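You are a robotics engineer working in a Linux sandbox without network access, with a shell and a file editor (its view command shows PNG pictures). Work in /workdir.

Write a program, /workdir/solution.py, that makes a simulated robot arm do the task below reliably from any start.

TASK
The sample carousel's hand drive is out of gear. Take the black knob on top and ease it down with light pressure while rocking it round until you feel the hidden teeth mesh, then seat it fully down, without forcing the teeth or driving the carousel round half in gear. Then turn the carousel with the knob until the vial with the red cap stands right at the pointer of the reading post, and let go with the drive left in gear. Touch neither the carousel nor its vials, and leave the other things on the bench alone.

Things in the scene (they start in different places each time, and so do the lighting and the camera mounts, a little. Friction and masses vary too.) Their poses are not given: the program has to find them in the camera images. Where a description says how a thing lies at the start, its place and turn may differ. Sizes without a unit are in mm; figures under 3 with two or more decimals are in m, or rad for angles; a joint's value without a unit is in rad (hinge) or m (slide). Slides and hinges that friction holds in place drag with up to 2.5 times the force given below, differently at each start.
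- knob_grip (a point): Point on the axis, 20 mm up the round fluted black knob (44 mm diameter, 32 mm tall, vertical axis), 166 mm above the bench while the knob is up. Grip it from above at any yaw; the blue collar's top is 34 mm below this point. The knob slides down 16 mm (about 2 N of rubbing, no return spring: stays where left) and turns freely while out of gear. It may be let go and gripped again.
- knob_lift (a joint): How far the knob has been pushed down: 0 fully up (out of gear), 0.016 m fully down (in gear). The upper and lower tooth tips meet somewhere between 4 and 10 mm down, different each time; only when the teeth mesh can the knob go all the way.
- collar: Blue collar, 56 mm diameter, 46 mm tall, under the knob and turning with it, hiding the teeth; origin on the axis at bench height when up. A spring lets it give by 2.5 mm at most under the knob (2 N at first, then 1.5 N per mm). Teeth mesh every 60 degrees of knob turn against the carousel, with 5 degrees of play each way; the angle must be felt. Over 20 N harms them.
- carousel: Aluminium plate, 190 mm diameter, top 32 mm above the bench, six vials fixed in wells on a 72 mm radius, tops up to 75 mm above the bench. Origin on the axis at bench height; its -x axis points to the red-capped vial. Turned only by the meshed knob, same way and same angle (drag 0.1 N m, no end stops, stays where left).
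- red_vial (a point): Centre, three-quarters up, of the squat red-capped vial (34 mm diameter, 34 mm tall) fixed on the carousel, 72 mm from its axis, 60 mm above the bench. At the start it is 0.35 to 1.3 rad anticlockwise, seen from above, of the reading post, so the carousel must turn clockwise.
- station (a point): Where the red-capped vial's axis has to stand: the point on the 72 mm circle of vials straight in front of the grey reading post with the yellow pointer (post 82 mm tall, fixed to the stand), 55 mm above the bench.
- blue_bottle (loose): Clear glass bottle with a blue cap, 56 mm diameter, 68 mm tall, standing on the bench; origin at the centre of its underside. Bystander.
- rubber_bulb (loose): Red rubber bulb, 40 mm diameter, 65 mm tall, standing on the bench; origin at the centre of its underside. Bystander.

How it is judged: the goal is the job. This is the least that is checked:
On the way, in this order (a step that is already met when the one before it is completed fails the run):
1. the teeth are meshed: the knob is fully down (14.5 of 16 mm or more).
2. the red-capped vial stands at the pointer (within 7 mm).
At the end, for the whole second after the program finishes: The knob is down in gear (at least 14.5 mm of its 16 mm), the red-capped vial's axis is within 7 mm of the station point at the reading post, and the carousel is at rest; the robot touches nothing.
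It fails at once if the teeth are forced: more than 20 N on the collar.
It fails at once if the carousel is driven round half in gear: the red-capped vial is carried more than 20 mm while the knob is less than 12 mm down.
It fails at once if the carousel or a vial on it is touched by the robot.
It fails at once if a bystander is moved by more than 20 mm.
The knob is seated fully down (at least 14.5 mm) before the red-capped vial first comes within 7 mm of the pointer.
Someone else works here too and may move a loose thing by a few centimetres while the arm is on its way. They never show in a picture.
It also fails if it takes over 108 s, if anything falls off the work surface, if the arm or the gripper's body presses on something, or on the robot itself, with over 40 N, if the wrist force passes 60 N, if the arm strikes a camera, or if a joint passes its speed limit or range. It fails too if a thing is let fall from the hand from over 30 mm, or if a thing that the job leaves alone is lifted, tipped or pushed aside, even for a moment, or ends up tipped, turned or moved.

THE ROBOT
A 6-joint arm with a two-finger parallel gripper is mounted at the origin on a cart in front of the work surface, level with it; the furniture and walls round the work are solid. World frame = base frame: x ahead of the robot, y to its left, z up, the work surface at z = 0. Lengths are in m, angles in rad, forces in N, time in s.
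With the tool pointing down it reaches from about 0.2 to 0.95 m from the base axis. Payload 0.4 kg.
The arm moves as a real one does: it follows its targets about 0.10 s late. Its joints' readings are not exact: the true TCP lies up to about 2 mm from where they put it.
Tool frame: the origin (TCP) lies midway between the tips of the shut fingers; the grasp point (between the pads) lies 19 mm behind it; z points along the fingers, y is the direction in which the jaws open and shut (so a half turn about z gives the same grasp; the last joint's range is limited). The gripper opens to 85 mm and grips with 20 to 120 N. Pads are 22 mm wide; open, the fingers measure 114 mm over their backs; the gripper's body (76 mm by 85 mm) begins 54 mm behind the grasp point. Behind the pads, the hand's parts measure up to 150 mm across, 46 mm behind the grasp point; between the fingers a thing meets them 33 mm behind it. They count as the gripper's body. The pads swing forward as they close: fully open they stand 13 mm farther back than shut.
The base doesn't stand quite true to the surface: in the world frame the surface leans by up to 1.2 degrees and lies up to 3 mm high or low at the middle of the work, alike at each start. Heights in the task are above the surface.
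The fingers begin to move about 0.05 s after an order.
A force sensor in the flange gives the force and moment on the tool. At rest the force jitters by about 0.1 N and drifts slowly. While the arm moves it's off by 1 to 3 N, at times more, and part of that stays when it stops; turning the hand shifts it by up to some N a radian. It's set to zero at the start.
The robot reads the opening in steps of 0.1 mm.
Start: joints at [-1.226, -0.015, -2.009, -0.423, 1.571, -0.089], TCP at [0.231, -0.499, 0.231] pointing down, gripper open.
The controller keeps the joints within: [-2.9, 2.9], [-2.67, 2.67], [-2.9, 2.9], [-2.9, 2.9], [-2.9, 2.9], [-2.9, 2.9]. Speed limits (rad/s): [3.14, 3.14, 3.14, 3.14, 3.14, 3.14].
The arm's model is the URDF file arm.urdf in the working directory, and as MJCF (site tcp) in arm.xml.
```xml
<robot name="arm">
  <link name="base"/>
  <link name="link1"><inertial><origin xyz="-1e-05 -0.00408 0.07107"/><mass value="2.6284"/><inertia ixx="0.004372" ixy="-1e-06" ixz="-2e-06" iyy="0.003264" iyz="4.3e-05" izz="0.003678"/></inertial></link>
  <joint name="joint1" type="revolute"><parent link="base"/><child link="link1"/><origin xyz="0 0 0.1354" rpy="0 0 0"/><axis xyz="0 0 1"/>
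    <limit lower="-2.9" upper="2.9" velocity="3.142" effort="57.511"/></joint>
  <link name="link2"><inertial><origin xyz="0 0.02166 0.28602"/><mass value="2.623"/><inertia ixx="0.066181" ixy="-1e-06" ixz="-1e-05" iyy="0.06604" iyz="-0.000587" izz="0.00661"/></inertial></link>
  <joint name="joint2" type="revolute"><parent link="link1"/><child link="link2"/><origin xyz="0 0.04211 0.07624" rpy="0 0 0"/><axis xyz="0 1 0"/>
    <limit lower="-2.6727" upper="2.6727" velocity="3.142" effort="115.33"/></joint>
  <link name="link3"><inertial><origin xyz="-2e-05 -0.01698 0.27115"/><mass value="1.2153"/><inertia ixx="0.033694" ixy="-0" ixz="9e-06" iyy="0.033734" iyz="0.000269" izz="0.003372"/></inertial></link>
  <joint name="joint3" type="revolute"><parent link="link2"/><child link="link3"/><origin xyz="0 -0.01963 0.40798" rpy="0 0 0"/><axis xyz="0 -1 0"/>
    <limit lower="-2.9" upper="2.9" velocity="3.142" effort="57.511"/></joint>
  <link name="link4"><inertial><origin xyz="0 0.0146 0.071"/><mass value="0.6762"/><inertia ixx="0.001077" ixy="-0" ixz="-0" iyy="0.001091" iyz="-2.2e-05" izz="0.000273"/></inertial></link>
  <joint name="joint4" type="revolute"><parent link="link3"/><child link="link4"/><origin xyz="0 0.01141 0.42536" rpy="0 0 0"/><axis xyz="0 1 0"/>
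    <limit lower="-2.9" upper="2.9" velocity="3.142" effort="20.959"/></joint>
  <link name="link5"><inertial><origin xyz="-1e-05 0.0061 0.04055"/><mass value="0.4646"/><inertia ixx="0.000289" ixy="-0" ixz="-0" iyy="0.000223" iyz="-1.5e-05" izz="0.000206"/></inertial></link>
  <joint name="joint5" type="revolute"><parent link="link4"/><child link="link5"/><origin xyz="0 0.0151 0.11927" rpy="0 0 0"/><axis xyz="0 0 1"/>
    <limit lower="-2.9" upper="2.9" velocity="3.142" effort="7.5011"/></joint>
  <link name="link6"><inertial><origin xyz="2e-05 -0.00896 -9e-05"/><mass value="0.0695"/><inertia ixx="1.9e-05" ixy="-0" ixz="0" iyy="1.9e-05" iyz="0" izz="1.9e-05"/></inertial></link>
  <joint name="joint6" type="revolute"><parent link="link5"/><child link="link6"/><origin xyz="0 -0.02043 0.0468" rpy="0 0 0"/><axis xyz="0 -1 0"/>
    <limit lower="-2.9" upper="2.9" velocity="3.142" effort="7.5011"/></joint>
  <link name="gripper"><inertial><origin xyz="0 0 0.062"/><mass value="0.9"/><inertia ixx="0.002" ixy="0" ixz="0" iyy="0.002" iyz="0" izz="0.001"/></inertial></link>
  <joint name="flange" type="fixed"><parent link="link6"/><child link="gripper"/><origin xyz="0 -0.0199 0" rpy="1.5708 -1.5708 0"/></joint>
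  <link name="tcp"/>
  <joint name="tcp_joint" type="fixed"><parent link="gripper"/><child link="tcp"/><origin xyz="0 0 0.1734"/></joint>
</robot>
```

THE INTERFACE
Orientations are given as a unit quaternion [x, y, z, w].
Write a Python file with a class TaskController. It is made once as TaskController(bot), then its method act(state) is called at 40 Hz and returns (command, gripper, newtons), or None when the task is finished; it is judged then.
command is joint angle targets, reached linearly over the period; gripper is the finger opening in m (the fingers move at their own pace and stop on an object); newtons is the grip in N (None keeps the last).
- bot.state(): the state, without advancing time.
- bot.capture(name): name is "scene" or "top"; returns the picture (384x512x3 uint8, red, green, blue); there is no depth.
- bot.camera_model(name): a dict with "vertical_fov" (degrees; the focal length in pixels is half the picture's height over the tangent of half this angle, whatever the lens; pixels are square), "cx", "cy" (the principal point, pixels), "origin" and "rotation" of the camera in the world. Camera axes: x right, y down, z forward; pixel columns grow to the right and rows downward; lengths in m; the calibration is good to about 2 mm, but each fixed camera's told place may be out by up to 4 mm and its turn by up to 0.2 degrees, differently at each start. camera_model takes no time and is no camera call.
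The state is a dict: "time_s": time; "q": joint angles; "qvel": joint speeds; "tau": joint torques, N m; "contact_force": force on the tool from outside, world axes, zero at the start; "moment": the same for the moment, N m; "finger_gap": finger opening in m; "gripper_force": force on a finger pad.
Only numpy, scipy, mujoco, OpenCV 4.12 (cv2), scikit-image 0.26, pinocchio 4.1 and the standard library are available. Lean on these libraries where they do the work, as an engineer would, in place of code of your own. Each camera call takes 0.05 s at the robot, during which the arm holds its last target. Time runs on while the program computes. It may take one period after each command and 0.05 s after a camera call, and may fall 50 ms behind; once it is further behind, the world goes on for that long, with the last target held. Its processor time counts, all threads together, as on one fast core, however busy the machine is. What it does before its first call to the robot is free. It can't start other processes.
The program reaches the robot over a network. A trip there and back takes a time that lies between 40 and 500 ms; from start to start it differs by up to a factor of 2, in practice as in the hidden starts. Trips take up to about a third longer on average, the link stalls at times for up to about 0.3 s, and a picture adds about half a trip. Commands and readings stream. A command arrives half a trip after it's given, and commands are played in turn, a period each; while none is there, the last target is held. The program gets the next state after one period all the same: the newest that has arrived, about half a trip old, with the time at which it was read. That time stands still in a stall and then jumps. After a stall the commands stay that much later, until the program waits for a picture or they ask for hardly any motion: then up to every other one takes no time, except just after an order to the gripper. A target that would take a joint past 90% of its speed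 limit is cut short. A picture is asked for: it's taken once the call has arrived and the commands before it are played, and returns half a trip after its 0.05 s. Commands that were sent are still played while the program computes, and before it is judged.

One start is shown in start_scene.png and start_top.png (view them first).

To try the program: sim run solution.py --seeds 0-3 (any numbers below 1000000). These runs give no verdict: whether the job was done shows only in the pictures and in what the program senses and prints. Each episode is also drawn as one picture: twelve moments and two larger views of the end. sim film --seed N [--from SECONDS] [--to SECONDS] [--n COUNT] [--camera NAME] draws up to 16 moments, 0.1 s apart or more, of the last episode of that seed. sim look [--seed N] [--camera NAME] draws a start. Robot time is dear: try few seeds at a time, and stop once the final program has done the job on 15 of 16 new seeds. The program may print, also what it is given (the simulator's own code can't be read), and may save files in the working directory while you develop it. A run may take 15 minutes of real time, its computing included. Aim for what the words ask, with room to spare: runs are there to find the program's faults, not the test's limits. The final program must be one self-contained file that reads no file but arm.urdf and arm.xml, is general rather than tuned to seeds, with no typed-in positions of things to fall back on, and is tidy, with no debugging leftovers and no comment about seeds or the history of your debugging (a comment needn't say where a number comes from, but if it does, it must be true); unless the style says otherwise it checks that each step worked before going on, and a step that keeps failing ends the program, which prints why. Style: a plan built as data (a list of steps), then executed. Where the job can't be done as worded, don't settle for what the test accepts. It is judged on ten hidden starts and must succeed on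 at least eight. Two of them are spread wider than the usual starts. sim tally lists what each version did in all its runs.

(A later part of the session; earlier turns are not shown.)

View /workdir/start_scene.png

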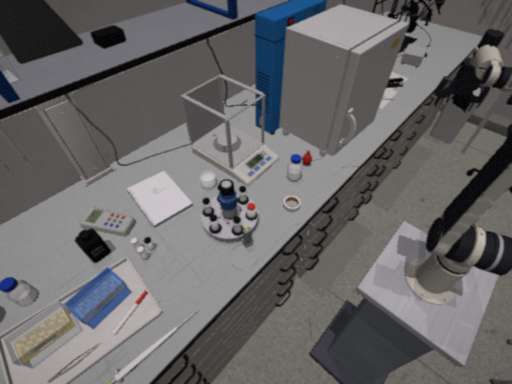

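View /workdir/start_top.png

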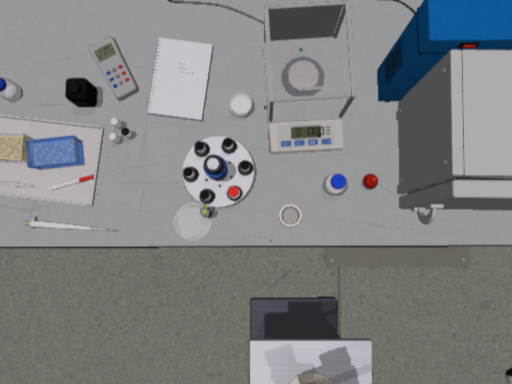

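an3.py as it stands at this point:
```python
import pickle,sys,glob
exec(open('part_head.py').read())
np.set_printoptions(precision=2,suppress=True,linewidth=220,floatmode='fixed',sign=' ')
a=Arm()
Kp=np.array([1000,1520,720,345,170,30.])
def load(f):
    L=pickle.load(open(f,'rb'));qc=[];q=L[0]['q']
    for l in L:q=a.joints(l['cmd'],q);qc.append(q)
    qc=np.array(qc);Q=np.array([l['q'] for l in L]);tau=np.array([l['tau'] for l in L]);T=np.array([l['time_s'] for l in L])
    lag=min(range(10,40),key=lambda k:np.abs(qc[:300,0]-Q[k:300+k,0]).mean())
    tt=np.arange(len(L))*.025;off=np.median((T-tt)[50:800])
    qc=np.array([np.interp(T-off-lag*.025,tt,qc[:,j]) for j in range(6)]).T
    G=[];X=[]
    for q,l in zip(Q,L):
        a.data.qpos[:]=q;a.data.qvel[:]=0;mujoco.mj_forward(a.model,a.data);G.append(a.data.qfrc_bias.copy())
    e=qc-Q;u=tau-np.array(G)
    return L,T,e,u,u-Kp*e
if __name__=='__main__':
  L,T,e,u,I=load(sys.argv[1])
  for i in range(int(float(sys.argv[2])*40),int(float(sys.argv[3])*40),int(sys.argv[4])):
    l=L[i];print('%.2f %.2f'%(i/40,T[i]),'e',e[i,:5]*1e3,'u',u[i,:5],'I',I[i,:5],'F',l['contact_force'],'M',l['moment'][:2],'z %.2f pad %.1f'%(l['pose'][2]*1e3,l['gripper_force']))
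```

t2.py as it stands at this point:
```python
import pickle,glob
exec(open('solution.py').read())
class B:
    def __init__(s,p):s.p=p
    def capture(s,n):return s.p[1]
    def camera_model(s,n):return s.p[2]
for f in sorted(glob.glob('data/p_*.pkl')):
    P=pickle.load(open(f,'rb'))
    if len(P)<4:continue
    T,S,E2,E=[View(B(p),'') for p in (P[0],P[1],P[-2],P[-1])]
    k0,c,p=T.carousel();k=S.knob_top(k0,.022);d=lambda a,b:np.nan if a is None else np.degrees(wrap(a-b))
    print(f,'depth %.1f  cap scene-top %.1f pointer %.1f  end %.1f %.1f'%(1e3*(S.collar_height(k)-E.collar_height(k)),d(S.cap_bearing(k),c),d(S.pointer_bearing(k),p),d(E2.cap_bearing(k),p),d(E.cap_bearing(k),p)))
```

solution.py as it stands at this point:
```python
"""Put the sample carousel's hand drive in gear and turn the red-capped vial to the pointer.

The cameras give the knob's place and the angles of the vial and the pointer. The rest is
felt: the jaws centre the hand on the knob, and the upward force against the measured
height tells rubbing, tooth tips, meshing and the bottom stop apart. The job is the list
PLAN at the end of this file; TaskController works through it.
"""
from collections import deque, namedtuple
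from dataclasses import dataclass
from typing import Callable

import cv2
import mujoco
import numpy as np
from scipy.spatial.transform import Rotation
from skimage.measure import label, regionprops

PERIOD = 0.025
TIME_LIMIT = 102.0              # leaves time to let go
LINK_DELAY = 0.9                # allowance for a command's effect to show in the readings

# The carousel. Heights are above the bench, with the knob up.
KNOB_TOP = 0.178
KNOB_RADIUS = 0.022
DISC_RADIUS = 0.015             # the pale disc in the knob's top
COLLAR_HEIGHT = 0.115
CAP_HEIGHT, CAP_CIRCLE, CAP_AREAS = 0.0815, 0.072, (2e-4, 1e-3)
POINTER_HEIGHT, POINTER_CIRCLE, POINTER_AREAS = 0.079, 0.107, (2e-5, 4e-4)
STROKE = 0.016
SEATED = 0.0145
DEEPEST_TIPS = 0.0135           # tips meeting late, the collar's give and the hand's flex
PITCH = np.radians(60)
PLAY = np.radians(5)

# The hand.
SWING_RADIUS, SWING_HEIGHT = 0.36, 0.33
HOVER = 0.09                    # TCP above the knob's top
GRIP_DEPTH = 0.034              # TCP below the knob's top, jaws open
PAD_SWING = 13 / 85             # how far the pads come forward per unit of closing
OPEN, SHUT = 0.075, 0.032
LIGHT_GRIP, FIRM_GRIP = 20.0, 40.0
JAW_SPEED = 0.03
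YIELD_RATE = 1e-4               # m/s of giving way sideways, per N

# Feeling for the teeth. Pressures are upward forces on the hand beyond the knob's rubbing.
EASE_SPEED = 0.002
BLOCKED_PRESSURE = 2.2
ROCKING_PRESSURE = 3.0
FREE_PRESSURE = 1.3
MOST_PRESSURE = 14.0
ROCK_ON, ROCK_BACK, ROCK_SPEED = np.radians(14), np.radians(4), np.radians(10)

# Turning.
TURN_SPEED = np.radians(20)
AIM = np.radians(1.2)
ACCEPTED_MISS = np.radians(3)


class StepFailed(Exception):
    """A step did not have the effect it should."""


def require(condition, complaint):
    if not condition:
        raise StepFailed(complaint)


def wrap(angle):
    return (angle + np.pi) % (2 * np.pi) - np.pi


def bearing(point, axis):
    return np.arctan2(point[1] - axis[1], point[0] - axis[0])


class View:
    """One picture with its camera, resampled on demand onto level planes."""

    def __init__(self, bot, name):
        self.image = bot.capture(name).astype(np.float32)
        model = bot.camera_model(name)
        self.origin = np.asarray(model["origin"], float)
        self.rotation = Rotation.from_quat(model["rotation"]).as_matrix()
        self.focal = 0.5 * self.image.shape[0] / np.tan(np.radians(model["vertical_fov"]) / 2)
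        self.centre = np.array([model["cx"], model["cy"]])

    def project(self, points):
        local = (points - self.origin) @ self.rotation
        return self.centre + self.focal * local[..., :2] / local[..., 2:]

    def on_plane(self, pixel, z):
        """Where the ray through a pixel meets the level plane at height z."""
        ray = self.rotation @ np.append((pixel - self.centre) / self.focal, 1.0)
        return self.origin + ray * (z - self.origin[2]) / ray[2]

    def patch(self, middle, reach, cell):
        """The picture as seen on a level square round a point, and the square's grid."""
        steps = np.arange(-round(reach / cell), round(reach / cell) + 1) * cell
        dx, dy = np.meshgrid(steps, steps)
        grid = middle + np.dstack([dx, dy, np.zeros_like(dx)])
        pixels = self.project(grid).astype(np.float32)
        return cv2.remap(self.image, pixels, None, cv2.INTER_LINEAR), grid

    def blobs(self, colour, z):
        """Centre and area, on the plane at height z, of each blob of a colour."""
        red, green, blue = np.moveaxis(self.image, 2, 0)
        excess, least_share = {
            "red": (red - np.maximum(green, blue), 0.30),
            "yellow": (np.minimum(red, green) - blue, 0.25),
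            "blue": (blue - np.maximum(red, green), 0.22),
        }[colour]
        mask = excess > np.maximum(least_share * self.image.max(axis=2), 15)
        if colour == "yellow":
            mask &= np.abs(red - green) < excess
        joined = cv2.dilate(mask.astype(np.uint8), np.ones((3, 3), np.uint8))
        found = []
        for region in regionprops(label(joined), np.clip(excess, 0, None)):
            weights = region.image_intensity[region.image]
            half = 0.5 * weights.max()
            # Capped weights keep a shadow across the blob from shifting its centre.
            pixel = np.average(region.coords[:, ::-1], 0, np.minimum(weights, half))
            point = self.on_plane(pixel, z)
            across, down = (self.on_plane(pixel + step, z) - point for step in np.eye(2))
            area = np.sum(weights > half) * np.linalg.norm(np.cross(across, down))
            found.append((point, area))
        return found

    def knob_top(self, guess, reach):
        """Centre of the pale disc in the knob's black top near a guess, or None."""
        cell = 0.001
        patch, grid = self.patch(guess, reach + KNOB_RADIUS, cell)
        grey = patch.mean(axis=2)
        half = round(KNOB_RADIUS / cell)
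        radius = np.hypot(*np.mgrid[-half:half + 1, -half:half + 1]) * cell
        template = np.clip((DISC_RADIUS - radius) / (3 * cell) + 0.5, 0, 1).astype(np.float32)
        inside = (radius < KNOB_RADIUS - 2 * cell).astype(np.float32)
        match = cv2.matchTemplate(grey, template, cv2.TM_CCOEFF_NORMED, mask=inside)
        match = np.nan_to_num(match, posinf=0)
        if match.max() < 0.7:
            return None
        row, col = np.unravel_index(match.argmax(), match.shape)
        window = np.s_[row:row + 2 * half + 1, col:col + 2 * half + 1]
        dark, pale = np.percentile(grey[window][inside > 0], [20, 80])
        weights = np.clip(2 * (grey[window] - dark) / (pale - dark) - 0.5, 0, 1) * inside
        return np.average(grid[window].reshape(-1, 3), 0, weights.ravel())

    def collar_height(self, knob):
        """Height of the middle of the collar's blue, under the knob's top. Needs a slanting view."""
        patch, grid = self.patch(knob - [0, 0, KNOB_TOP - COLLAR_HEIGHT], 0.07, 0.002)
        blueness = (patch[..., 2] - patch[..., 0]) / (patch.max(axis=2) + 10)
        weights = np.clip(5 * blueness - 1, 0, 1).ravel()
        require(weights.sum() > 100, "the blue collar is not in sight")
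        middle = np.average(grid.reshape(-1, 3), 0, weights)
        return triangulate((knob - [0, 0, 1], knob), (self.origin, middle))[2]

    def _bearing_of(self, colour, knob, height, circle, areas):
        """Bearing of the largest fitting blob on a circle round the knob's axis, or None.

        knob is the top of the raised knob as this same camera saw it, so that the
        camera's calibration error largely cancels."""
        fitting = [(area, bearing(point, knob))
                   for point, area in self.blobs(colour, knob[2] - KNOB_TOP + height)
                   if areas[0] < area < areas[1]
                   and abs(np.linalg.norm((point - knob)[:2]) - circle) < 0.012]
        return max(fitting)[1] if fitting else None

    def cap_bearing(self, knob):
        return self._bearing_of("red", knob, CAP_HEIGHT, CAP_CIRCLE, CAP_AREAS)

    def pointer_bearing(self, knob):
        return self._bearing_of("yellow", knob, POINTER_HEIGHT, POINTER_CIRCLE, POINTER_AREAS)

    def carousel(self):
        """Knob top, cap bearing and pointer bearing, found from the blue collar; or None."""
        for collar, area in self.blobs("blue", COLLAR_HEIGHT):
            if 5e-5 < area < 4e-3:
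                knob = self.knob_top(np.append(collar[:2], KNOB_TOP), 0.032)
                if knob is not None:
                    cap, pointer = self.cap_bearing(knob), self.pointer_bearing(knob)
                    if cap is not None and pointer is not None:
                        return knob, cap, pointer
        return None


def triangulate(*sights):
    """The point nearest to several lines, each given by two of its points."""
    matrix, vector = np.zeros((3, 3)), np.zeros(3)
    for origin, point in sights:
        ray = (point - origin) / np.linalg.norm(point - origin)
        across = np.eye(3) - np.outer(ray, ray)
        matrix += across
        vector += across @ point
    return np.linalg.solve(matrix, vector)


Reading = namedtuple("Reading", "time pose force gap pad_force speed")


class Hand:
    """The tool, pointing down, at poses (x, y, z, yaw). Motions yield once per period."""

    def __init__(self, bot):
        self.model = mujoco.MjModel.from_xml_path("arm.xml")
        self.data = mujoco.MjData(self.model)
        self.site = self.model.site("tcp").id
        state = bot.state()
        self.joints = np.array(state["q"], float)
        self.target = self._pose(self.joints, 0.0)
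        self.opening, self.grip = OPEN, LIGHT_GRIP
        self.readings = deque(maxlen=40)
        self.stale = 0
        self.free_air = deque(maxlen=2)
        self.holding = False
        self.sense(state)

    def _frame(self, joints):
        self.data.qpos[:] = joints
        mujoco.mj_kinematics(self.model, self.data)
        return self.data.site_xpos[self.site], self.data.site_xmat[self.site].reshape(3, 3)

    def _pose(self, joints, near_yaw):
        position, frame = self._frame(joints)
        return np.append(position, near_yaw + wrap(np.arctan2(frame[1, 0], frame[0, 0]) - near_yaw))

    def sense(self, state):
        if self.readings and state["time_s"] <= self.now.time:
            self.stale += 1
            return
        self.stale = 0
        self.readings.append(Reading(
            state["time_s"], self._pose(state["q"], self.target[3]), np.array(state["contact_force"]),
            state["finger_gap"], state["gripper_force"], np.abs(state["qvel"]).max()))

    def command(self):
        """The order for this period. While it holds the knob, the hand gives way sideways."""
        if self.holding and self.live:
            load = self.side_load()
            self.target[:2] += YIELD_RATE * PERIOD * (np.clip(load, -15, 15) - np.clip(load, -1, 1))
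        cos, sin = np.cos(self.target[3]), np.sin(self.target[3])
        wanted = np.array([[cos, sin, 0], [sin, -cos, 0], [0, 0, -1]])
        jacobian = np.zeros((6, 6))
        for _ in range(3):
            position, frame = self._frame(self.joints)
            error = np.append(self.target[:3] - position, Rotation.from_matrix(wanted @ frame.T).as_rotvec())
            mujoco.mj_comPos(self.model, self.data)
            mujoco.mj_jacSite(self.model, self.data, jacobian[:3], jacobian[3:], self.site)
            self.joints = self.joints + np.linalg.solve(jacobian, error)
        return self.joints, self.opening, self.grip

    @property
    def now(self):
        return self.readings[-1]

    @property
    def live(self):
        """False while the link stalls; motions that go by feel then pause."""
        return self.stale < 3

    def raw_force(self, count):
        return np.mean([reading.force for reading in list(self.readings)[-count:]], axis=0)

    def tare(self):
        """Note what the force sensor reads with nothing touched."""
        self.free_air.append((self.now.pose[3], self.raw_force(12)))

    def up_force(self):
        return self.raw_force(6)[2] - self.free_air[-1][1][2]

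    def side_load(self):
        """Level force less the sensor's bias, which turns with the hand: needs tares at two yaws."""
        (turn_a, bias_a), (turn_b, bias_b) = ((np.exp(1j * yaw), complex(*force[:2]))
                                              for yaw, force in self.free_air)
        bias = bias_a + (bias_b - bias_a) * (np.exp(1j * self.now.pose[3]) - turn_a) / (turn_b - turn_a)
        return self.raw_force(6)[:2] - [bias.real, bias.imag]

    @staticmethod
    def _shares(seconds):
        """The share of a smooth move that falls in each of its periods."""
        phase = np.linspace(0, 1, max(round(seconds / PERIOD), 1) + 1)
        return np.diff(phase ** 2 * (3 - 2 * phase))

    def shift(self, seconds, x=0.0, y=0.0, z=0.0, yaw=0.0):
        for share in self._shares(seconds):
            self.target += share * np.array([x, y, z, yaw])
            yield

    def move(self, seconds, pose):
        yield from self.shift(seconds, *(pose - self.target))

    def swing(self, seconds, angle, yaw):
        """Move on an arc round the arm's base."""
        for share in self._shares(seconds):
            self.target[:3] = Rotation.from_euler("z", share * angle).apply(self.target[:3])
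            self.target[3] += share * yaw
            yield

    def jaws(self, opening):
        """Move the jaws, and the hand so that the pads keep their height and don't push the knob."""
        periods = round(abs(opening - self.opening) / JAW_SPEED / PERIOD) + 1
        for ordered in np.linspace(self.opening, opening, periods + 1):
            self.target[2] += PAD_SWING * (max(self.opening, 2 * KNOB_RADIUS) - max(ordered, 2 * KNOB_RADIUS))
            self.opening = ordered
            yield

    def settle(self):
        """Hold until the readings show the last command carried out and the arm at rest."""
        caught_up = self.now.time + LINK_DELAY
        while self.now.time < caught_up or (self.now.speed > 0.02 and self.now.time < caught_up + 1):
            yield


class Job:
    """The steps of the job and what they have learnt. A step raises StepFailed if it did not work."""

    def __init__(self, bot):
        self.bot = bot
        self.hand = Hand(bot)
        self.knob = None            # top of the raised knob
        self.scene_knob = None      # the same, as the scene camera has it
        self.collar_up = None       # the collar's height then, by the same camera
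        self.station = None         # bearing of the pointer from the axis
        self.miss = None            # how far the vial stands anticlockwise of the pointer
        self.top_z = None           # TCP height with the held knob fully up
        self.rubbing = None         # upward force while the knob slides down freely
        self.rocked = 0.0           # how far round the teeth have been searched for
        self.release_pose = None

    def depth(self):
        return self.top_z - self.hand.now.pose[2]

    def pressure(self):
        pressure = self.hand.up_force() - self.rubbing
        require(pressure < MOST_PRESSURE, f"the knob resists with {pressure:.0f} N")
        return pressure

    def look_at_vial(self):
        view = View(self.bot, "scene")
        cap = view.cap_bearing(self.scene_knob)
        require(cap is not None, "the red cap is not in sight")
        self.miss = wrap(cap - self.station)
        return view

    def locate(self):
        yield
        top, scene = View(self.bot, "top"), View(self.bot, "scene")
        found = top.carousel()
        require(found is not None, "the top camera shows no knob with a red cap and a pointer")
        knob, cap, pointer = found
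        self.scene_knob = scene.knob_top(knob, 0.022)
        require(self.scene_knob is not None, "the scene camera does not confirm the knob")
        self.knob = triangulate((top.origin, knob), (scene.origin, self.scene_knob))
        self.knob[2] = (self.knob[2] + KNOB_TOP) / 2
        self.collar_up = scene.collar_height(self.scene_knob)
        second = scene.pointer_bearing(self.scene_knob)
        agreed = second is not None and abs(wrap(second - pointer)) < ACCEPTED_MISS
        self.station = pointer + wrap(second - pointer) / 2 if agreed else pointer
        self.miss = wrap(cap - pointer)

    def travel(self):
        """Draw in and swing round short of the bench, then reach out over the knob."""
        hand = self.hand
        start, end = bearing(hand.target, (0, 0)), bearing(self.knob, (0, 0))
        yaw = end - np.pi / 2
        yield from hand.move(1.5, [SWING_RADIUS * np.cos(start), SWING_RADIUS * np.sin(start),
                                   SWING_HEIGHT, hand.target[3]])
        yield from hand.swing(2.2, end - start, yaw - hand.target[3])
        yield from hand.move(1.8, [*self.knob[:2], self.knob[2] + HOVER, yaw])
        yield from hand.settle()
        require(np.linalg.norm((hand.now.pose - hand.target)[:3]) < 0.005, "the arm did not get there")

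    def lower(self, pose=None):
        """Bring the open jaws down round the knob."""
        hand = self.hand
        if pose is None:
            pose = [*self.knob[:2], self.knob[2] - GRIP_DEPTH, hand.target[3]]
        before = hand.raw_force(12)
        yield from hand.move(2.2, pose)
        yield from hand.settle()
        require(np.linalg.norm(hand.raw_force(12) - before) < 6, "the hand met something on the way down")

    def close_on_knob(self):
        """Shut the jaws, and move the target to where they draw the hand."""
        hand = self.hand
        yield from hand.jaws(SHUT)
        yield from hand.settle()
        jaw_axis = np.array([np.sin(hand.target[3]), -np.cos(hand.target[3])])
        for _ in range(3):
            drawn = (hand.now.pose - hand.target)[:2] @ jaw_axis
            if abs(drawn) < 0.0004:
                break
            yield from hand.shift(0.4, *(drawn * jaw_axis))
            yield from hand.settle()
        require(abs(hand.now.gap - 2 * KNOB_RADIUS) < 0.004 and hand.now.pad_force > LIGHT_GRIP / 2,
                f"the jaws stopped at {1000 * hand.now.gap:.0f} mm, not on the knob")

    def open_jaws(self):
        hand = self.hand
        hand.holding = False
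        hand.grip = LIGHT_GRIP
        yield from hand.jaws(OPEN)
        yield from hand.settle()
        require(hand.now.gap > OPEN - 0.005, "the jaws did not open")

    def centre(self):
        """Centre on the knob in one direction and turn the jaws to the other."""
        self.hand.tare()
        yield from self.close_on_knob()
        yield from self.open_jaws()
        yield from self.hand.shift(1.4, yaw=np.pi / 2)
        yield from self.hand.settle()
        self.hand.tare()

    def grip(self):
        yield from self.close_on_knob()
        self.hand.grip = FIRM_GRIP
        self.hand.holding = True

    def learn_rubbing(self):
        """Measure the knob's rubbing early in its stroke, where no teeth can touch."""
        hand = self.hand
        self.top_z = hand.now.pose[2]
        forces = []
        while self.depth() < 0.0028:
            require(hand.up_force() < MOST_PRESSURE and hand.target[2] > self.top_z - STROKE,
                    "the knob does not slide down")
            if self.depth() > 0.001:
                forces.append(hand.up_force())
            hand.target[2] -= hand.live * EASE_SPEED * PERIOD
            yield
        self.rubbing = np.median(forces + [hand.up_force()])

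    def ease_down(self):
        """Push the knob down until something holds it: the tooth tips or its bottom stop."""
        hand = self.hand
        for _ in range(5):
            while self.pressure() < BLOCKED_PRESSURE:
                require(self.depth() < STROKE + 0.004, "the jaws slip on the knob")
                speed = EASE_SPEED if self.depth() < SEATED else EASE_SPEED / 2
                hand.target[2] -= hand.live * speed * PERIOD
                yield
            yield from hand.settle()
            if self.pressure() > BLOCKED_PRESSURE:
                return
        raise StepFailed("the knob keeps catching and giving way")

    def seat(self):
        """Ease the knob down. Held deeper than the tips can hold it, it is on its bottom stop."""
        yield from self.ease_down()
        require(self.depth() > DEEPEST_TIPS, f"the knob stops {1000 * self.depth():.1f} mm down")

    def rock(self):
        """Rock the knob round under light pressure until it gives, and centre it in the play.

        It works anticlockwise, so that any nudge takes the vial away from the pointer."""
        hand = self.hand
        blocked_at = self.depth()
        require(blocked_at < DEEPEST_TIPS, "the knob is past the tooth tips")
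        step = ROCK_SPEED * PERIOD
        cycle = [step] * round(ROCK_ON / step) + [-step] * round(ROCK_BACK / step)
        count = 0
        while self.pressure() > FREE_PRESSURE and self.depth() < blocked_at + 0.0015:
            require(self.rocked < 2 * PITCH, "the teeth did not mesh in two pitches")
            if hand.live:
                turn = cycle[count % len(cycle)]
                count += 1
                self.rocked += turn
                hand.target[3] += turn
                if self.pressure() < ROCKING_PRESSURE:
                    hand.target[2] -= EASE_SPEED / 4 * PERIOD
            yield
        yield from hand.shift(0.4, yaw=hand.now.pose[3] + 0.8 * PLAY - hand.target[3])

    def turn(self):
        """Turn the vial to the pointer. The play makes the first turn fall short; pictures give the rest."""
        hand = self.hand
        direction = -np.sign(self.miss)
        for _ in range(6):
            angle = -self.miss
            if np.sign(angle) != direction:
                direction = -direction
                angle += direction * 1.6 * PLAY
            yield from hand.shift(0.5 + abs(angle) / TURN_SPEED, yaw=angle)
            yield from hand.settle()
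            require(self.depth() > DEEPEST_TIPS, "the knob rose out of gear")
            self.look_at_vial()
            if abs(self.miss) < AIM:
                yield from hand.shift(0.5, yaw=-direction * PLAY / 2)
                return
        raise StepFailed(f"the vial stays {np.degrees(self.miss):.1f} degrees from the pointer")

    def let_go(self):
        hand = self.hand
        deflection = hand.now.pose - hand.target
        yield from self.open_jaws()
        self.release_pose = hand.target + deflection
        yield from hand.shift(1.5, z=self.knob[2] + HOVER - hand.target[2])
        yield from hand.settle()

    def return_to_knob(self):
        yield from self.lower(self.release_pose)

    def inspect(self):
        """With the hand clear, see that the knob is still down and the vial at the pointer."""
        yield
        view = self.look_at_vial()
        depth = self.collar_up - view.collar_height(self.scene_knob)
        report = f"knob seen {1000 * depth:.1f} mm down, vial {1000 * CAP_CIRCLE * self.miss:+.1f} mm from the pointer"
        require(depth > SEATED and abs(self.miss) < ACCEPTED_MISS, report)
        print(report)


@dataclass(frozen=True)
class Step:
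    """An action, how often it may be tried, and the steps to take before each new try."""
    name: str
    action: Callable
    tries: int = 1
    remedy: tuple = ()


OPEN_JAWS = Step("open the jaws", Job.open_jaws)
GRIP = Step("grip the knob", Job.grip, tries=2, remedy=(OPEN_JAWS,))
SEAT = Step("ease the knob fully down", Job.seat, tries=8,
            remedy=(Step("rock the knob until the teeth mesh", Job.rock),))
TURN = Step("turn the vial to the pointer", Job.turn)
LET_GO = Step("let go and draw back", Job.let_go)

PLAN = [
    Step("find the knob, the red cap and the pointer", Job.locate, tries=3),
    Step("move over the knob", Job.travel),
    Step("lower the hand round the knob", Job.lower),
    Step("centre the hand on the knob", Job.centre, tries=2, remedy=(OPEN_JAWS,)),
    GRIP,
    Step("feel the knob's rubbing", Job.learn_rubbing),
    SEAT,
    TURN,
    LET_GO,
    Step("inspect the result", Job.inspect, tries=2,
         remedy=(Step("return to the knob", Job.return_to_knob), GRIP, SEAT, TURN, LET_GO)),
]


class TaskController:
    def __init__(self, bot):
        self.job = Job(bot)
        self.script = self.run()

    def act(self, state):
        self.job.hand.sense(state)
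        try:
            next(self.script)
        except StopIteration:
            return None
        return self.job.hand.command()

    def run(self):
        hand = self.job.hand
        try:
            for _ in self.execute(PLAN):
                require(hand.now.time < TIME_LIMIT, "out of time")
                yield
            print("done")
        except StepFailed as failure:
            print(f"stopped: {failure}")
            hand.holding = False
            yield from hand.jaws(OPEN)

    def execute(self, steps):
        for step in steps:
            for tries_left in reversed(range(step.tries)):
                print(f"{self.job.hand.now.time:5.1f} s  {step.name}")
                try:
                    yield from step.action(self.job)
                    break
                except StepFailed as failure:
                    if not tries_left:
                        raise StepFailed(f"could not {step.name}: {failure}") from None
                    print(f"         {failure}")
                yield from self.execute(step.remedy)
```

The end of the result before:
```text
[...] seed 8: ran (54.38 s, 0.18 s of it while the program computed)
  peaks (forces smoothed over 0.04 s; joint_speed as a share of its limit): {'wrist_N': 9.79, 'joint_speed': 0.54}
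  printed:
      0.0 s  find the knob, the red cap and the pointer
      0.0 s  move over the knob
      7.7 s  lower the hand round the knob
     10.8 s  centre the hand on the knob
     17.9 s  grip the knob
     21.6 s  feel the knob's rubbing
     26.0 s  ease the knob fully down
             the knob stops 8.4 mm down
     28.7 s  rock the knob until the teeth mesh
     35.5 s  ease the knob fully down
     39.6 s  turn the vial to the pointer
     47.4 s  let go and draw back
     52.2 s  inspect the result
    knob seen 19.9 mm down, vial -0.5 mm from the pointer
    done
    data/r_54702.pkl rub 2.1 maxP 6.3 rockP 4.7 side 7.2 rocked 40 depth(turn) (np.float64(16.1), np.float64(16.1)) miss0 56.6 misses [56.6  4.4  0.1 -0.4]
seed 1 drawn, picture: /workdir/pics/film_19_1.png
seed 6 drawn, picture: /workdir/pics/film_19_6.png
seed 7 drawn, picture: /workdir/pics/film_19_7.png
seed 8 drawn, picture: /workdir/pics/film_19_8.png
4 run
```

```bash
cd /workdir; ls -t data/r_* | head -4; f=$(ls -t data/r_523*|head -1); python pl.py $f p0.png 9 52; python an3.py $f 18 34 20; python t2.py
cat > t3.py <<'E'
import pickle,glob,sys
exec(open('solution.py').read())
class B:
    def __init__(s,p):s.p=p
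    def capture(s,n):return s.p[1]
    def camera_model(s,n):return s.p[2]
ims=[]
for f in sys.argv[1:]:
    P=pickle.load(open('data/p_%s.pkl'%f,'rb'))
    T,S,E=[View(B(p),'') for p in (P[0],P[1],P[-1])]
    k=S.knob_top(T.carousel()[0],.022);col=[]
    for v in (S,E):
        patch,g=v.patch(k-[0,0,.063],.07,.0005);b=(patch[..., 2] - patch[..., 0]) / (patch.max(axis=2) + 10)
        col+=[patch,np.repeat(np.clip(5*b-1,0,1)[...,None]*255,3,2)]
    ims.append(np.hstack(col))
cv2.imwrite('z.png',np.vstack(ims)[...,::-1])
E
python t3.py 58403 54702 62127 58135
```

View /workdir/p0.png

View /workdir/z.png

```text
data/r_54702.pkl
data/r_58135.pkl
data/r_58403.pkl
data/r_52377.pkl
18.00 19.57 e [-0.03 -0.02 -0.00 -0.00  0.00] u [ 1.26  3.92 -2.40 -0.65  0.14] I [ 1.30  3.95 -2.40 -0.65  0.14] F [ 0.17  0.10  0.06] M [ 0.06 -0.01] z 144.48 pad 0.0
18.50 20.02 e [-0.03 -0.02 -0.00 -0.01  0.00] u [ 1.21  3.86 -2.40 -0.66  0.14] I [ 1.25  3.88 -2.40 -0.65  0.14] F [ 0.09  0.23 -0.06] M [ 0.06 -0.02] z 144.47 pad 0.0
19.00 20.52 e [-0.03 -2.34  1.57  0.43  0.00] u [ 1.16 -4.25  0.41  0.60  0.14] I [ 1.19 -0.69 -0.72  0.45  0.14] F [ 0.18  0.34 -0.27] M [ 0.06 -0.01] z 143.99 pad 0.0
19.50 21.06 e [ 3.13 -0.79  1.82 -0.63  7.15] u [ 4.42 -5.70  3.22  0.48  1.40] I [ 1.29 -4.50  1.91  0.69  0.19] F [ 4.10 -5.37 -2.73] M [-1.12 -0.97] z 147.14 pad 4.3
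20.00 21.55 e [ 4.28 -1.13  1.95 -0.12  7.97] u [ 4.20 -5.72  3.23  0.50  1.59] I [-0.08 -4.01  1.82  0.54  0.23] F [ 5.13 -6.22 -3.02] M [-1.17 -1.02] z 147.49 pad 21.1
20.50 22.06 e [ 4.27 -1.13  1.95 -0.12  7.97] u [ 4.19 -5.73  3.23  0.50  1.59] I [-0.09 -4.02  1.82  0.54  0.24] F [ 5.21 -6.25 -3.23] M [-1.17 -1.02] z 147.48 pad 21.1
21.00 22.56 e [ 3.57 -1.12  1.96 -0.13  6.52] u [ 2.62 -5.71  3.23  0.51  1.53] I [-0.95 -4.01  1.82  0.55  0.42] F [ 4.26 -5.17 -2.67] M [-0.82 -0.74] z 147.48 pad 21.1
21.50 23.05 e [ 0.13 -0.96  1.76 -0.84  2.07] u [ 1.91 -7.90  5.34 -0.09  1.58] I [ 1.78 -6.45  4.07  0.20  1.23] F [ 2.37 -2.59 -5.36] M [-0.92 -0.72] z 147.57 pad 21.4
22.00 23.57 e [ 0.36 -0.91  1.66 -1.02  1.20] u [ 2.31 -9.71  6.94 -0.57  1.81] I [ 1.94 -8.33  5.75 -0.22  1.60] F [ 2.43 -3.53 -8.16] M [-1.11 -0.77] z 147.62 pad 21.5
22.50 24.05 e [ 0.12 -0.86  1.62 -1.12  0.45] u [  2.15 -10.85   8.09  -1.00   1.80] I [ 2.03 -9.55  6.93 -0.61  1.73] F [ 2.31 -3.39 -9.34] M [-1.13 -0.75] z 147.66 pad 21.8
23.00 24.54 e [ 0.03 -0.83  1.44 -1.36  0.25] u [  2.23 -13.45  10.09  -1.96   1.88] I [  2.19 -12.19   9.05  -1.49   1.84] F [  2.08  -3.76 -13.09] M [-1.23 -0.71] z 147.73 pad 22.2
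23.50 25.07 e [ 0.03 -0.70  1.33 -1.44  0.54] u [  2.19 -12.95  10.00  -2.14   1.89] I [  2.16 -11.89   9.04  -1.64   1.80] F [  1.66  -4.21 -14.42] M [-1.37 -0.69] z 147.84 pad 43.1
24.00 25.49 e [-0.09  0.45  0.54 -3.04  0.39] u [  2.10 -10.70   9.62  -3.46   1.96] I [  2.19 -11.37   9.22  -2.42   1.89] F [  1.34  -4.12 -13.84] M [-1.39 -0.58] z 147.86 pad 43.1
24.50 26.04 e [-0.25  1.82 -0.34 -4.29  0.15] u [ 1.95 -8.07  8.69 -4.24  1.93] I [  2.19 -10.83   8.94  -2.76   1.91] F [ -0.49  -4.99 -15.94] M [-1.55 -0.26] z 147.88 pad 43.0
25.00 26.57 e [-0.44  3.10 -1.34 -5.85 -0.02] u [ 1.80 -5.83  7.64 -4.79  1.91] I [  2.24 -10.55   8.61  -2.77   1.91] F [ -1.57  -5.55 -17.20] M [-1.66 -0.01] z 147.91 pad 42.9
25.50 27.06 e [-0.70  4.03 -2.07 -6.08 -0.09] u [ 1.57 -4.44  7.11 -4.88  1.90] I [  2.27 -10.57   8.60  -2.78   1.91] F [ -3.91  -6.97 -14.93] M [-1.89  0.42] z 147.85 pad 43.0
26.00 27.56 e [-0.86  5.01 -2.65 -6.18 -0.35] u [ 1.50 -3.15  6.74 -4.87  1.84] I [  2.36 -10.77   8.65  -2.74   1.90] F [ -5.65  -7.80 -12.70] M [-2.04  0.72] z 147.80 pad 43.2
26.50 28.04 e [-1.04  5.86 -3.18 -5.83 -0.58] u [ 1.36 -1.92  6.28 -4.78  1.81] I [  2.40 -10.84   8.57  -2.77   1.91] F [ -6.79  -8.16 -10.55] M [-2.11  0.94] z 147.76 pad 43.3
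27.00 28.57 e [-1.25  6.65 -4.02 -5.43 -0.80] u [ 1.21 -0.79  5.65 -4.63  1.76] I [  2.46 -10.90   8.54  -2.76   1.90] F [-7.68 -9.08 -8.07] M [-2.24  1.18] z 147.71 pad 43.6
27.50 29.07 e [-1.44  7.29 -4.95 -5.00 -0.99] u [ 1.07  0.03  4.99 -4.46  1.73] I [  2.51 -11.05   8.55  -2.74   1.90] F [-8.73 -9.27 -5.73] M [-2.32  1.41] z 147.66 pad 43.8
28.00 29.57 e [-1.62  7.80 -5.92 -4.32 -1.20] u [ 0.93  0.66  4.23 -4.25  1.69] I [  2.55 -11.20   8.49  -2.77   1.89] F [-9.96 -9.67 -2.85] M [-2.43  1.65] z 147.60 pad 44.1
28.50 30.00 e [-1.79  8.17 -6.92 -3.86 -1.37] u [ 0.83  1.08  3.54 -4.06  1.67] I [  2.62 -11.34   8.52  -2.73   1.91] F [-11.07 -10.16  -0.58] M [-2.51  1.84] z 147.56 pad 44.3
29.00 30.56 e [-1.97  8.51 -8.18 -2.85 -1.60] u [ 0.69  1.38  2.53 -3.75  1.63] I [  2.66 -11.55   8.41  -2.77   1.90] F [-12.24 -10.52   2.92] M [-2.62  2.09] z 147.47 pad 44.7
29.50 31.01 e [-2.08  8.58 -9.03 -2.21 -1.78] u [ 0.63  1.42  2.04 -3.49  1.59] I [  2.71 -11.62   8.54  -2.72   1.90] F [-11.61 -10.03   3.65] M [-2.50  1.93] z 147.15 pad 44.7
30.00 31.57 e [-2.17  8.57 -9.98 -1.13 -2.05] u [ 0.57  1.44  1.34 -3.11  1.55] I [  2.74 -11.59   8.53  -2.72   1.90] F [-10.36  -9.26   3.91] M [-2.32  1.70] z 146.69 pad 44.7
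30.50 32.04 e [ -2.25   8.68 -10.74  -0.32  -2.26] u [ 0.51  1.66  0.82 -2.82  1.51] I [  2.76 -11.54   8.55  -2.71   1.90] F [-9.61 -8.12  3.80] M [-2.18  1.51] z 146.33 pad 44.7
31.00 32.52 e [ -2.24   8.92 -11.68   0.47  -3.17] u [ 0.53  2.06  0.26 -2.50  1.35] I [  2.77 -11.50   8.67  -2.66   1.89] F [-8.71 -7.34  4.06] M [-1.91  1.35] z 146.12 pad 44.8
31.50 33.07 e [ -2.30   9.35 -12.25   1.36  -3.39] u [ 0.48  2.95 -0.22 -2.22  1.32] I [  2.78 -11.27   8.60  -2.69   1.89] F [-7.77 -6.80  4.27] M [-1.78  1.17] z 145.75 pad 44.8
32.00 33.56 e [ -2.29   9.86 -12.85   2.31  -3.99] u [ 0.49  3.80 -0.63 -1.89  1.21] I [  2.78 -11.20   8.63  -2.68   1.89] F [-6.31 -5.53  2.74] M [-1.50  0.86] z 145.55 pad 44.8
32.50 34.02 e [ -2.35  10.31 -13.48   2.24  -4.08] u [ 0.47  4.22 -0.87 -1.81  1.20] I [  2.81 -11.45   8.84  -2.58   1.89] F [-6.55 -5.81  3.75] M [-1.52  0.93] z 145.49 pad 44.8
33.00 34.55 e [-1.97  3.32 -5.01  2.95 -3.62] u [-0.73  3.84 -2.21  0.19 -0.12] I [ 1.24 -1.21  1.40 -0.83  0.50] F [-0.23  0.52  0.18] M [ 0.06 -0.00] z 135.74 pad 0.0
data/p_52697.pkl depth 15.8  cap scene-top 0.6 pointer 0.5  end 0.1 0.1
data/p_54702.pkl depth 19.9  cap scene-top 1.0 pointer 0.8  end 0.5 -0.0
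data/p_58135.pkl depth 15.9  cap scene-top 0.1 pointer 0.0  end -0.2 -0.2
data/p_58403.pkl depth 20.2  cap scene-top 0.6 pointer 0.1  end 0.1 0.0
data/p_58998.pkl depth 16.0  cap scene-top 0.6 pointer 0.6  end 0.8 0.9
data/p_59941.pkl depth 17.6  cap scene-top 0.5 pointer 0.3  end 0.8 1.5
data/p_61774.pkl depth 16.1  cap scene-top 0.6 pointer 0.2  end -0.0 -0.0
data/p_62127.pkl depth 18.2  cap scene-top -0.5 pointer -0.3  end -0.4 -0.4
Traceback (most recent call last):
  File "/workdir/an3.py", line 21, in <module>
    l=L[i];print('%.2f %.2f'%(i/40,T[i]),'e',e[i,:5]*1e3,'u',u[i,:5],'I',I[i,:5],'F',l['contact_force'],'M',l['moment'][:2],'z %.2f pad %.1f'%(l['pose'][2]*1e3,l['gripper_force']))
      ~^^^
IndexError: list index out of range
[ WARN:0@1.328] global loadsave.cpp:1063 imwrite_ Unsupported depth image for selected encoder is fallbacked to CV_8U.
```

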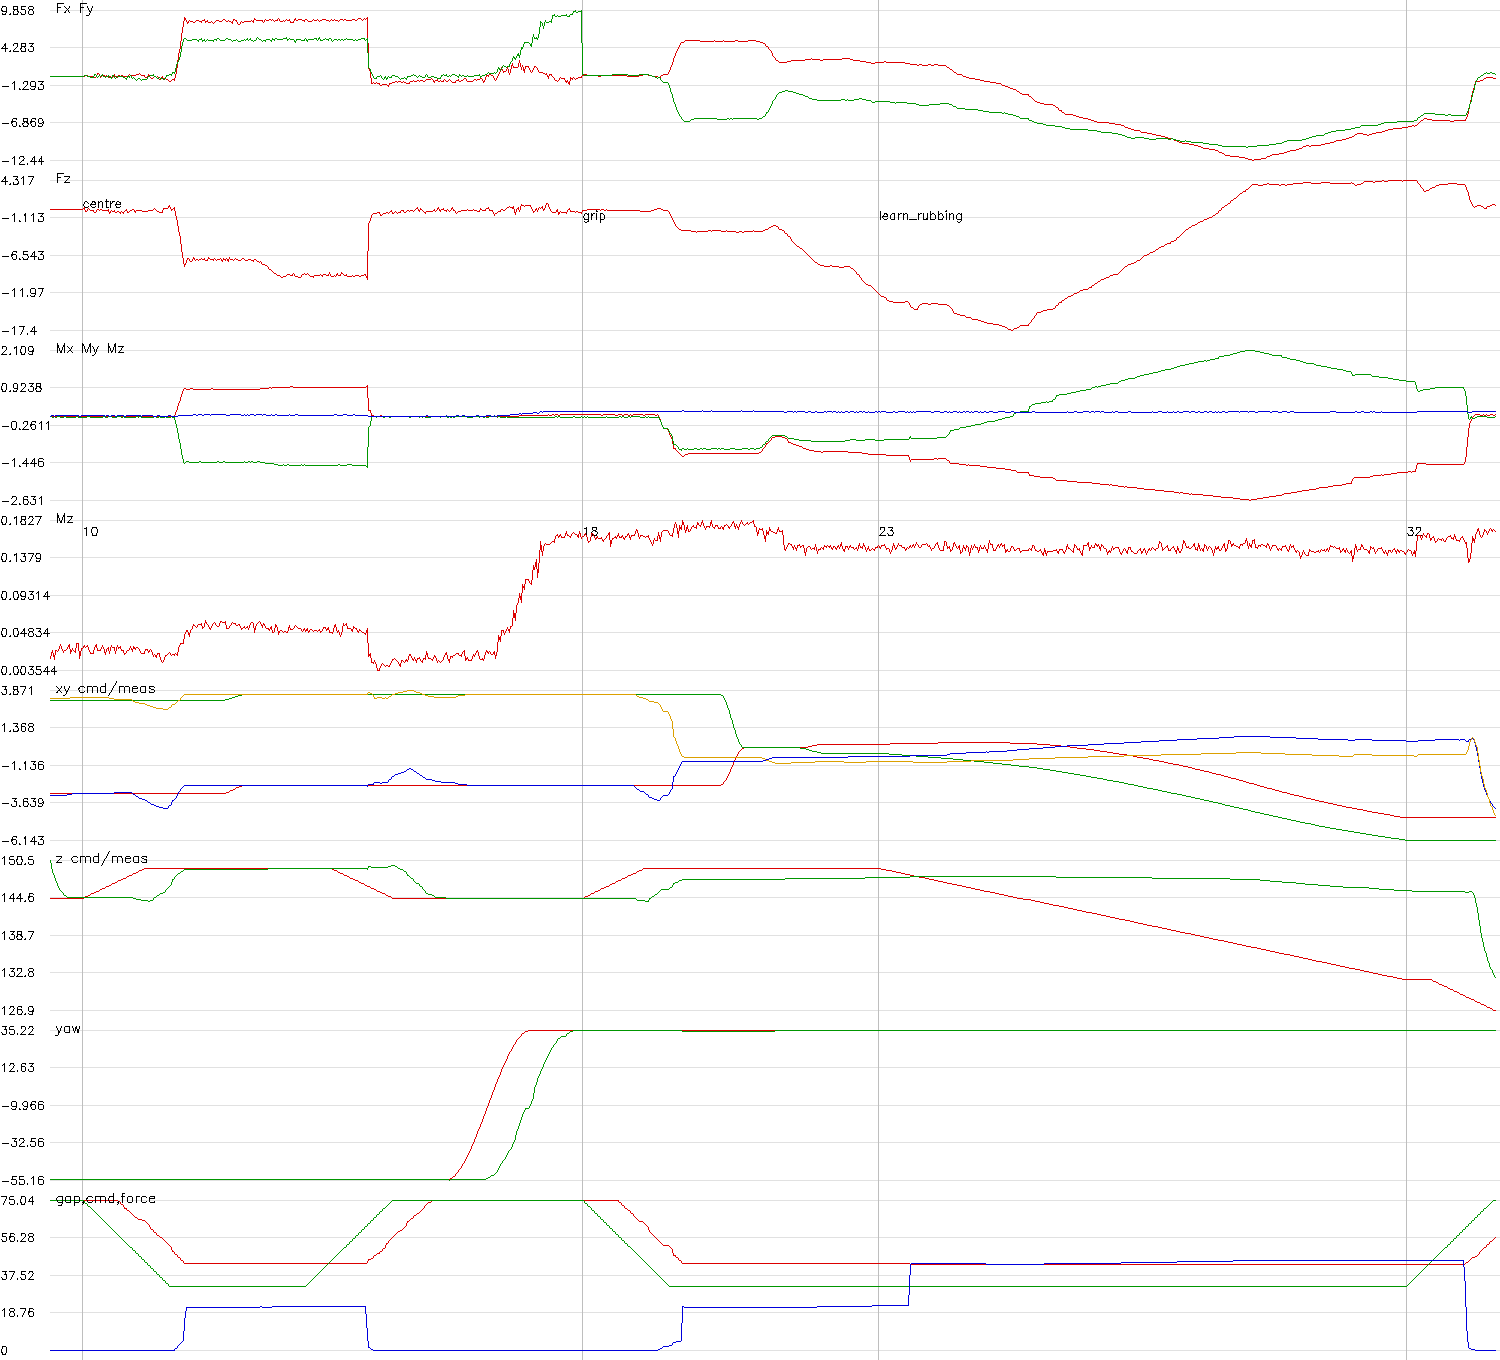

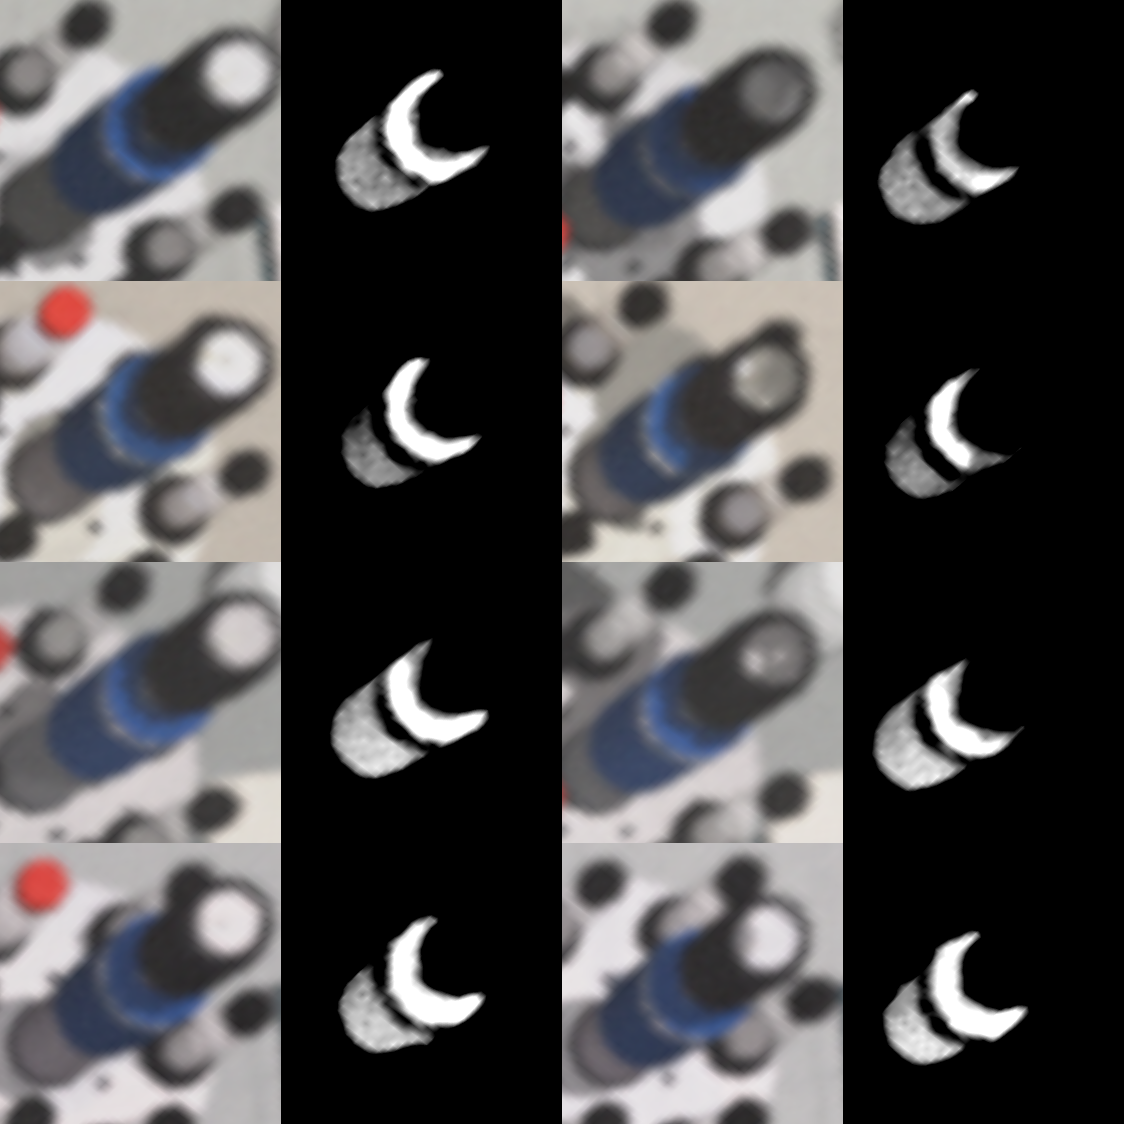

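```bash
cd /workdir; python - <<'E'
h=open('s_head.py').read();r=open('s_rest.py').read();v=open('s_vision.py').read()
def sub(s,a,b):
    assert s.count(a)==1,a
    return s.replace(a,b)
def cut(s,a,b,new=''):
    i=s.index(a);j=s.index(b,i);return s[:i]+new+s[j:]
h=sub(h,"COLLAR_HEIGHT = 0.115","COLLAR_HEIGHT, COLLAR_RADIUS, COLLAR_BOTTOM = 0.115, 0.028, 0.086")
v=cut(v,"    def collar_height","    def _bearing_of(",'''    def collar_edge(self, knob):
        """Height of the blue collar's lower edge, on the side facing this slanting camera."""
        step = 0.0005
        heights = np.arange(COLLAR_BOTTOM - STROKE - 0.012, COLLAR_BOTTOM + 0.010, step)
        angle, height = np.meshgrid(bearing(self.origin, knob) + np.linspace(-0.5, 0.5, 15), heights)
        wall = knob + np.dstack([COLLAR_RADIUS * np.cos(angle), COLLAR_RADIUS * np.sin(angle), height - KNOB_TOP])
        colours = self.sample(wall).mean(axis=1)
        blueness = (colours[:, 2] - colours[:, 0]) / colours.max(axis=1)
        below, above = blueness[:6].mean(), blueness[-6:].mean()
        require(above > below + 0.1, "the blue collar's edge is not in sight")
        return heights[-1] - step * np.sum(blueness > (below + above) / 2)

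''')
v=cut(v,"    def project(","    def on_plane",'''    def sample(self, grid):
        """The colours seen at a grid of points in the world."""
        local = (grid - self.origin) @ self.rotation
        pixels = self.centre + self.focal * local[..., :2] / local[..., 2:]
        return cv2.remap(self.image, pixels.astype(np.float32), None, cv2.INTER_LINEAR)

''')
v=cut(v,"    def patch(","    def blobs")
v=sub(v,'''        patch, grid = self.patch(guess, reach + KNOB_RADIUS, cell)
        grey = patch.mean(axis=2)
        half = round(KNOB_RADIUS / cell)
''','''        half = round(KNOB_RADIUS / cell)
        span = half + round(reach / cell)
        dy, dx = np.mgrid[-span:span + 1, -span:span + 1] * cell
        grid = guess + np.dstack([dx, dy, np.zeros_like(dx)])
        grey = self.sample(grid).mean(axis=2)
''')
v=sub(v,'"""One picture with its camera, resampled on demand onto level planes."""','"""One picture with its camera."""')
r=r.replace("collar_height","collar_edge").replace("# the collar's height then, by the same camera","# the collar's lower edge then, by the same camera")
r=cut(r,"        for _ in range(3):\n            drawn","        require(abs(hand.now.gap",'''        for _ in range(3):
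            deflection = (hand.now.pose - hand.target)[:3]
            drawn = deflection[:2] @ jaw_axis
            # A target above the hand would have the servos tug ever harder at the knob's top stop.
            sag = min(deflection[2], 0.0)
            if abs(drawn) < 0.0004 and sag > -0.0002:
                break
            yield from hand.shift(0.3, *(drawn * jaw_axis), z=sag)
            yield from hand.settle()
''')
r=sub(r,"hand.target[2] > self.top_z - STROKE,","hand.target[2] > self.top_z - 1.5 * STROKE,")
r=sub(r,'''            hand.holding = False
            yield from hand.jaws(OPEN)
''','''            hand.holding = False
            if hand.opening < OPEN:
                yield from hand.move(0.5, hand.now.pose)
                yield from hand.jaws(OPEN)
''')
open('s_head.py','w').write(h);open('s_rest.py','w').write(r);open('s_vision.py','w').write(v)
E
cat s_head.py s_vision.py s_rest.py > solution.py; cat solution.py devtail.py > dev.py; sed -i 's/collar_height/collar_edge/g' t2.py; python t2.py &&  sim run dev.py --seeds 1,2,9,10
```

```text
data/p_52697.pkl depth 15.0  cap scene-top 0.6 pointer 0.5  end 0.1 0.1
data/p_54702.pkl depth 15.0  cap scene-top 1.0 pointer 0.8  end 0.5 -0.0
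data/p_58135.pkl depth 15.0  cap scene-top 0.1 pointer 0.0  end -0.2 -0.2
data/p_58403.pkl depth 15.0  cap scene-top 0.6 pointer 0.1  end 0.1 0.0
data/p_58998.pkl depth 14.5  cap scene-top 0.6 pointer 0.6  end 0.8 0.9
data/p_59941.pkl depth 14.5  cap scene-top 0.5 pointer 0.3  end 0.8 1.5
data/p_61774.pkl depth 14.5  cap scene-top 0.6 pointer 0.2  end -0.0 -0.0
data/p_62127.pkl depth 15.5  cap scene-top -0.5 pointer -0.3  end -0.4 -0.4
seed 1: ran (74.77 s, 0.23 s of it while the program computed)
  peaks (forces smoothed over 0.04 s; joint_speed as a share of its limit): {'wrist_N': 15.91, 'joint_speed': 0.54}
  printed:
      0.0 s  find the knob, the red cap and the pointer
      0.0 s  move over the knob
      8.0 s  lower the hand round the knob
     11.1 s  centre the hand on the knob
     19.3 s  grip the knob
     24.1 s  feel the knob's rubbing
     28.5 s  ease the knob fully down
             the knob stops 5.7 mm down
     31.3 s  rock the knob until the teeth mesh
     34.9 s  ease the knob fully down
     40.3 s  turn the vial to the pointer
     47.4 s  let go and draw back
     52.1 s  inspect the result
             knob seen 14.0 mm down, vial -0.1 mm from the pointer
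     52.2 s  return to the knob
     56.1 s  grip the knob
     59.7 s  ease the knob fully down
     64.9 s  turn the vial to the pointer
     67.6 s  let go and draw back
     72.4 s  inspect the result
    stopped: could not inspect the result: knob seen 14.0 mm down, vial -0.1 mm from the pointer
    data/r_52377.pkl rub 3.7 maxP 7.3 rockP 4.7 side 12.1 rocked 24 depth(turn) (np.float64(16.2), np.float64(16.6)) miss0 39.7 misses [39.7  4.6 -0.1 -0.1 -0.1 -0.1]
seed 2: ran (75.45 s, 0.18 s of it while the program computed)
  peaks (forces smoothed over 0.04 s; joint_speed as a share of its limit): {'wrist_N': 14.09, 'joint_speed': 0.55}
  printed:
      0.0 s  find the knob, the red cap and the pointer
      0.0 s  move over the knob
      7.9 s  lower the hand round the knob
     11.1 s  centre the hand on the knob
     20.6 s  grip the knob
     24.2 s  feel the knob's rubbing
     28.3 s  ease the knob fully down
             the knob stops 9.0 mm down
     31.3 s  rock the knob until the teeth mesh
     36.6 s  ease the knob fully down
     39.8 s  turn the vial to the pointer
     47.8 s  let go and draw back
     52.6 s  inspect the result
             knob seen 14.5 mm down, vial -0.2 mm from the pointer
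     52.6 s  return to the knob
     56.6 s  grip the knob
     60.2 s  ease the knob fully down
     65.4 s  turn the vial to the pointer
     68.2 s  let go and draw back
     72.9 s  inspect the result
    stopped: could not inspect the result: knob seen 14.5 mm down, vial -0.0 mm from the pointer
    data/r_61774.pkl rub 2.7 maxP 6.2 rockP 5.7 side 11.0 rocked 33 depth(turn) (np.float64(15.3), np.float64(15.8)) miss0 56.4 misses [56.4  2.6 -0.  -0.1 -0.  -0. ]
seed 9: ran (72.88 s, 0.23 s of it while the program computed)
  peaks (forces smoothed over 0.04 s; joint_speed as a share of its limit): {'wrist_N': 14.35, 'joint_speed': 0.54}
  printed:
      0.0 s  find the knob, the red cap and the pointer
      0.0 s  move over the knob
      7.7 s  lower the hand round the knob
     10.8 s  centre the hand on the knob
     19.2 s  grip the knob
     22.8 s  feel the knob's rubbing
     26.9 s  ease the knob fully down
             the knob stops 4.8 mm down
     29.2 s  rock the knob until the teeth mesh
     34.7 s  ease the knob fully down
     40.3 s  turn the vial to the pointer
     48.3 s  let go and draw back
     53.1 s  inspect the result
             knob seen 14.5 mm down, vial +0.2 mm from the pointer
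     53.1 s  return to the knob
     56.8 s  grip the knob
     59.2 s  ease the knob fully down
     63.2 s  turn the vial to the pointer
     65.9 s  let go and draw back
     70.6 s  inspect the result
    stopped: could not inspect the result: knob seen 14.5 mm down, vial +0.3 mm from the pointer
    data/r_54494.pkl rub 2.3 maxP 8.2 rockP 4.9 side 10.0 rocked 32 depth(turn) (np.float64(15.7), np.float64(16.0)) miss0 63.4 misses [63.4  4.3  0.3  0.2  0.3  0.3]
seed 10: ran (53.09 s, 0.32 s of it while the program computed)
  peaks (forces smoothed over 0.04 s; joint_speed as a share of its limit): {'wrist_N': 9.99, 'joint_speed': 0.55}
  printed:
      0.0 s  find the knob, the red cap and the pointer
      0.0 s  move over the knob
      7.8 s  lower the hand round the knob
     11.0 s  centre the hand on the knob
     19.3 s  grip the knob
     22.8 s  feel the knob's rubbing
     27.2 s  ease the knob fully down
             the knob stops 6.4 mm down
     30.2 s  rock the knob until the teeth mesh
     34.5 s  ease the knob fully down
     39.2 s  turn the vial to the pointer
     46.0 s  let go and draw back
     50.8 s  inspect the result
    knob seen 15.0 mm down, vial -0.3 mm from the pointer
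    done
    data/r_58285.pkl rub 1.1 maxP 8.6 rockP 4.6 side 7.8 rocked 22 depth(turn) (np.float64(16.1), np.float64(16.1)) miss0 39.8 misses [39.8  3.8 -0.3 -0.2]
seed 1 drawn, picture: /workdir/pics/film_23_1.png
seed 2 drawn, picture: /workdir/pics/film_23_2.png
seed 9 drawn, picture: /workdir/pics/film_23_9.png
seed 10 drawn, picture: /workdir/pics/film_23_10.png
4 run
```

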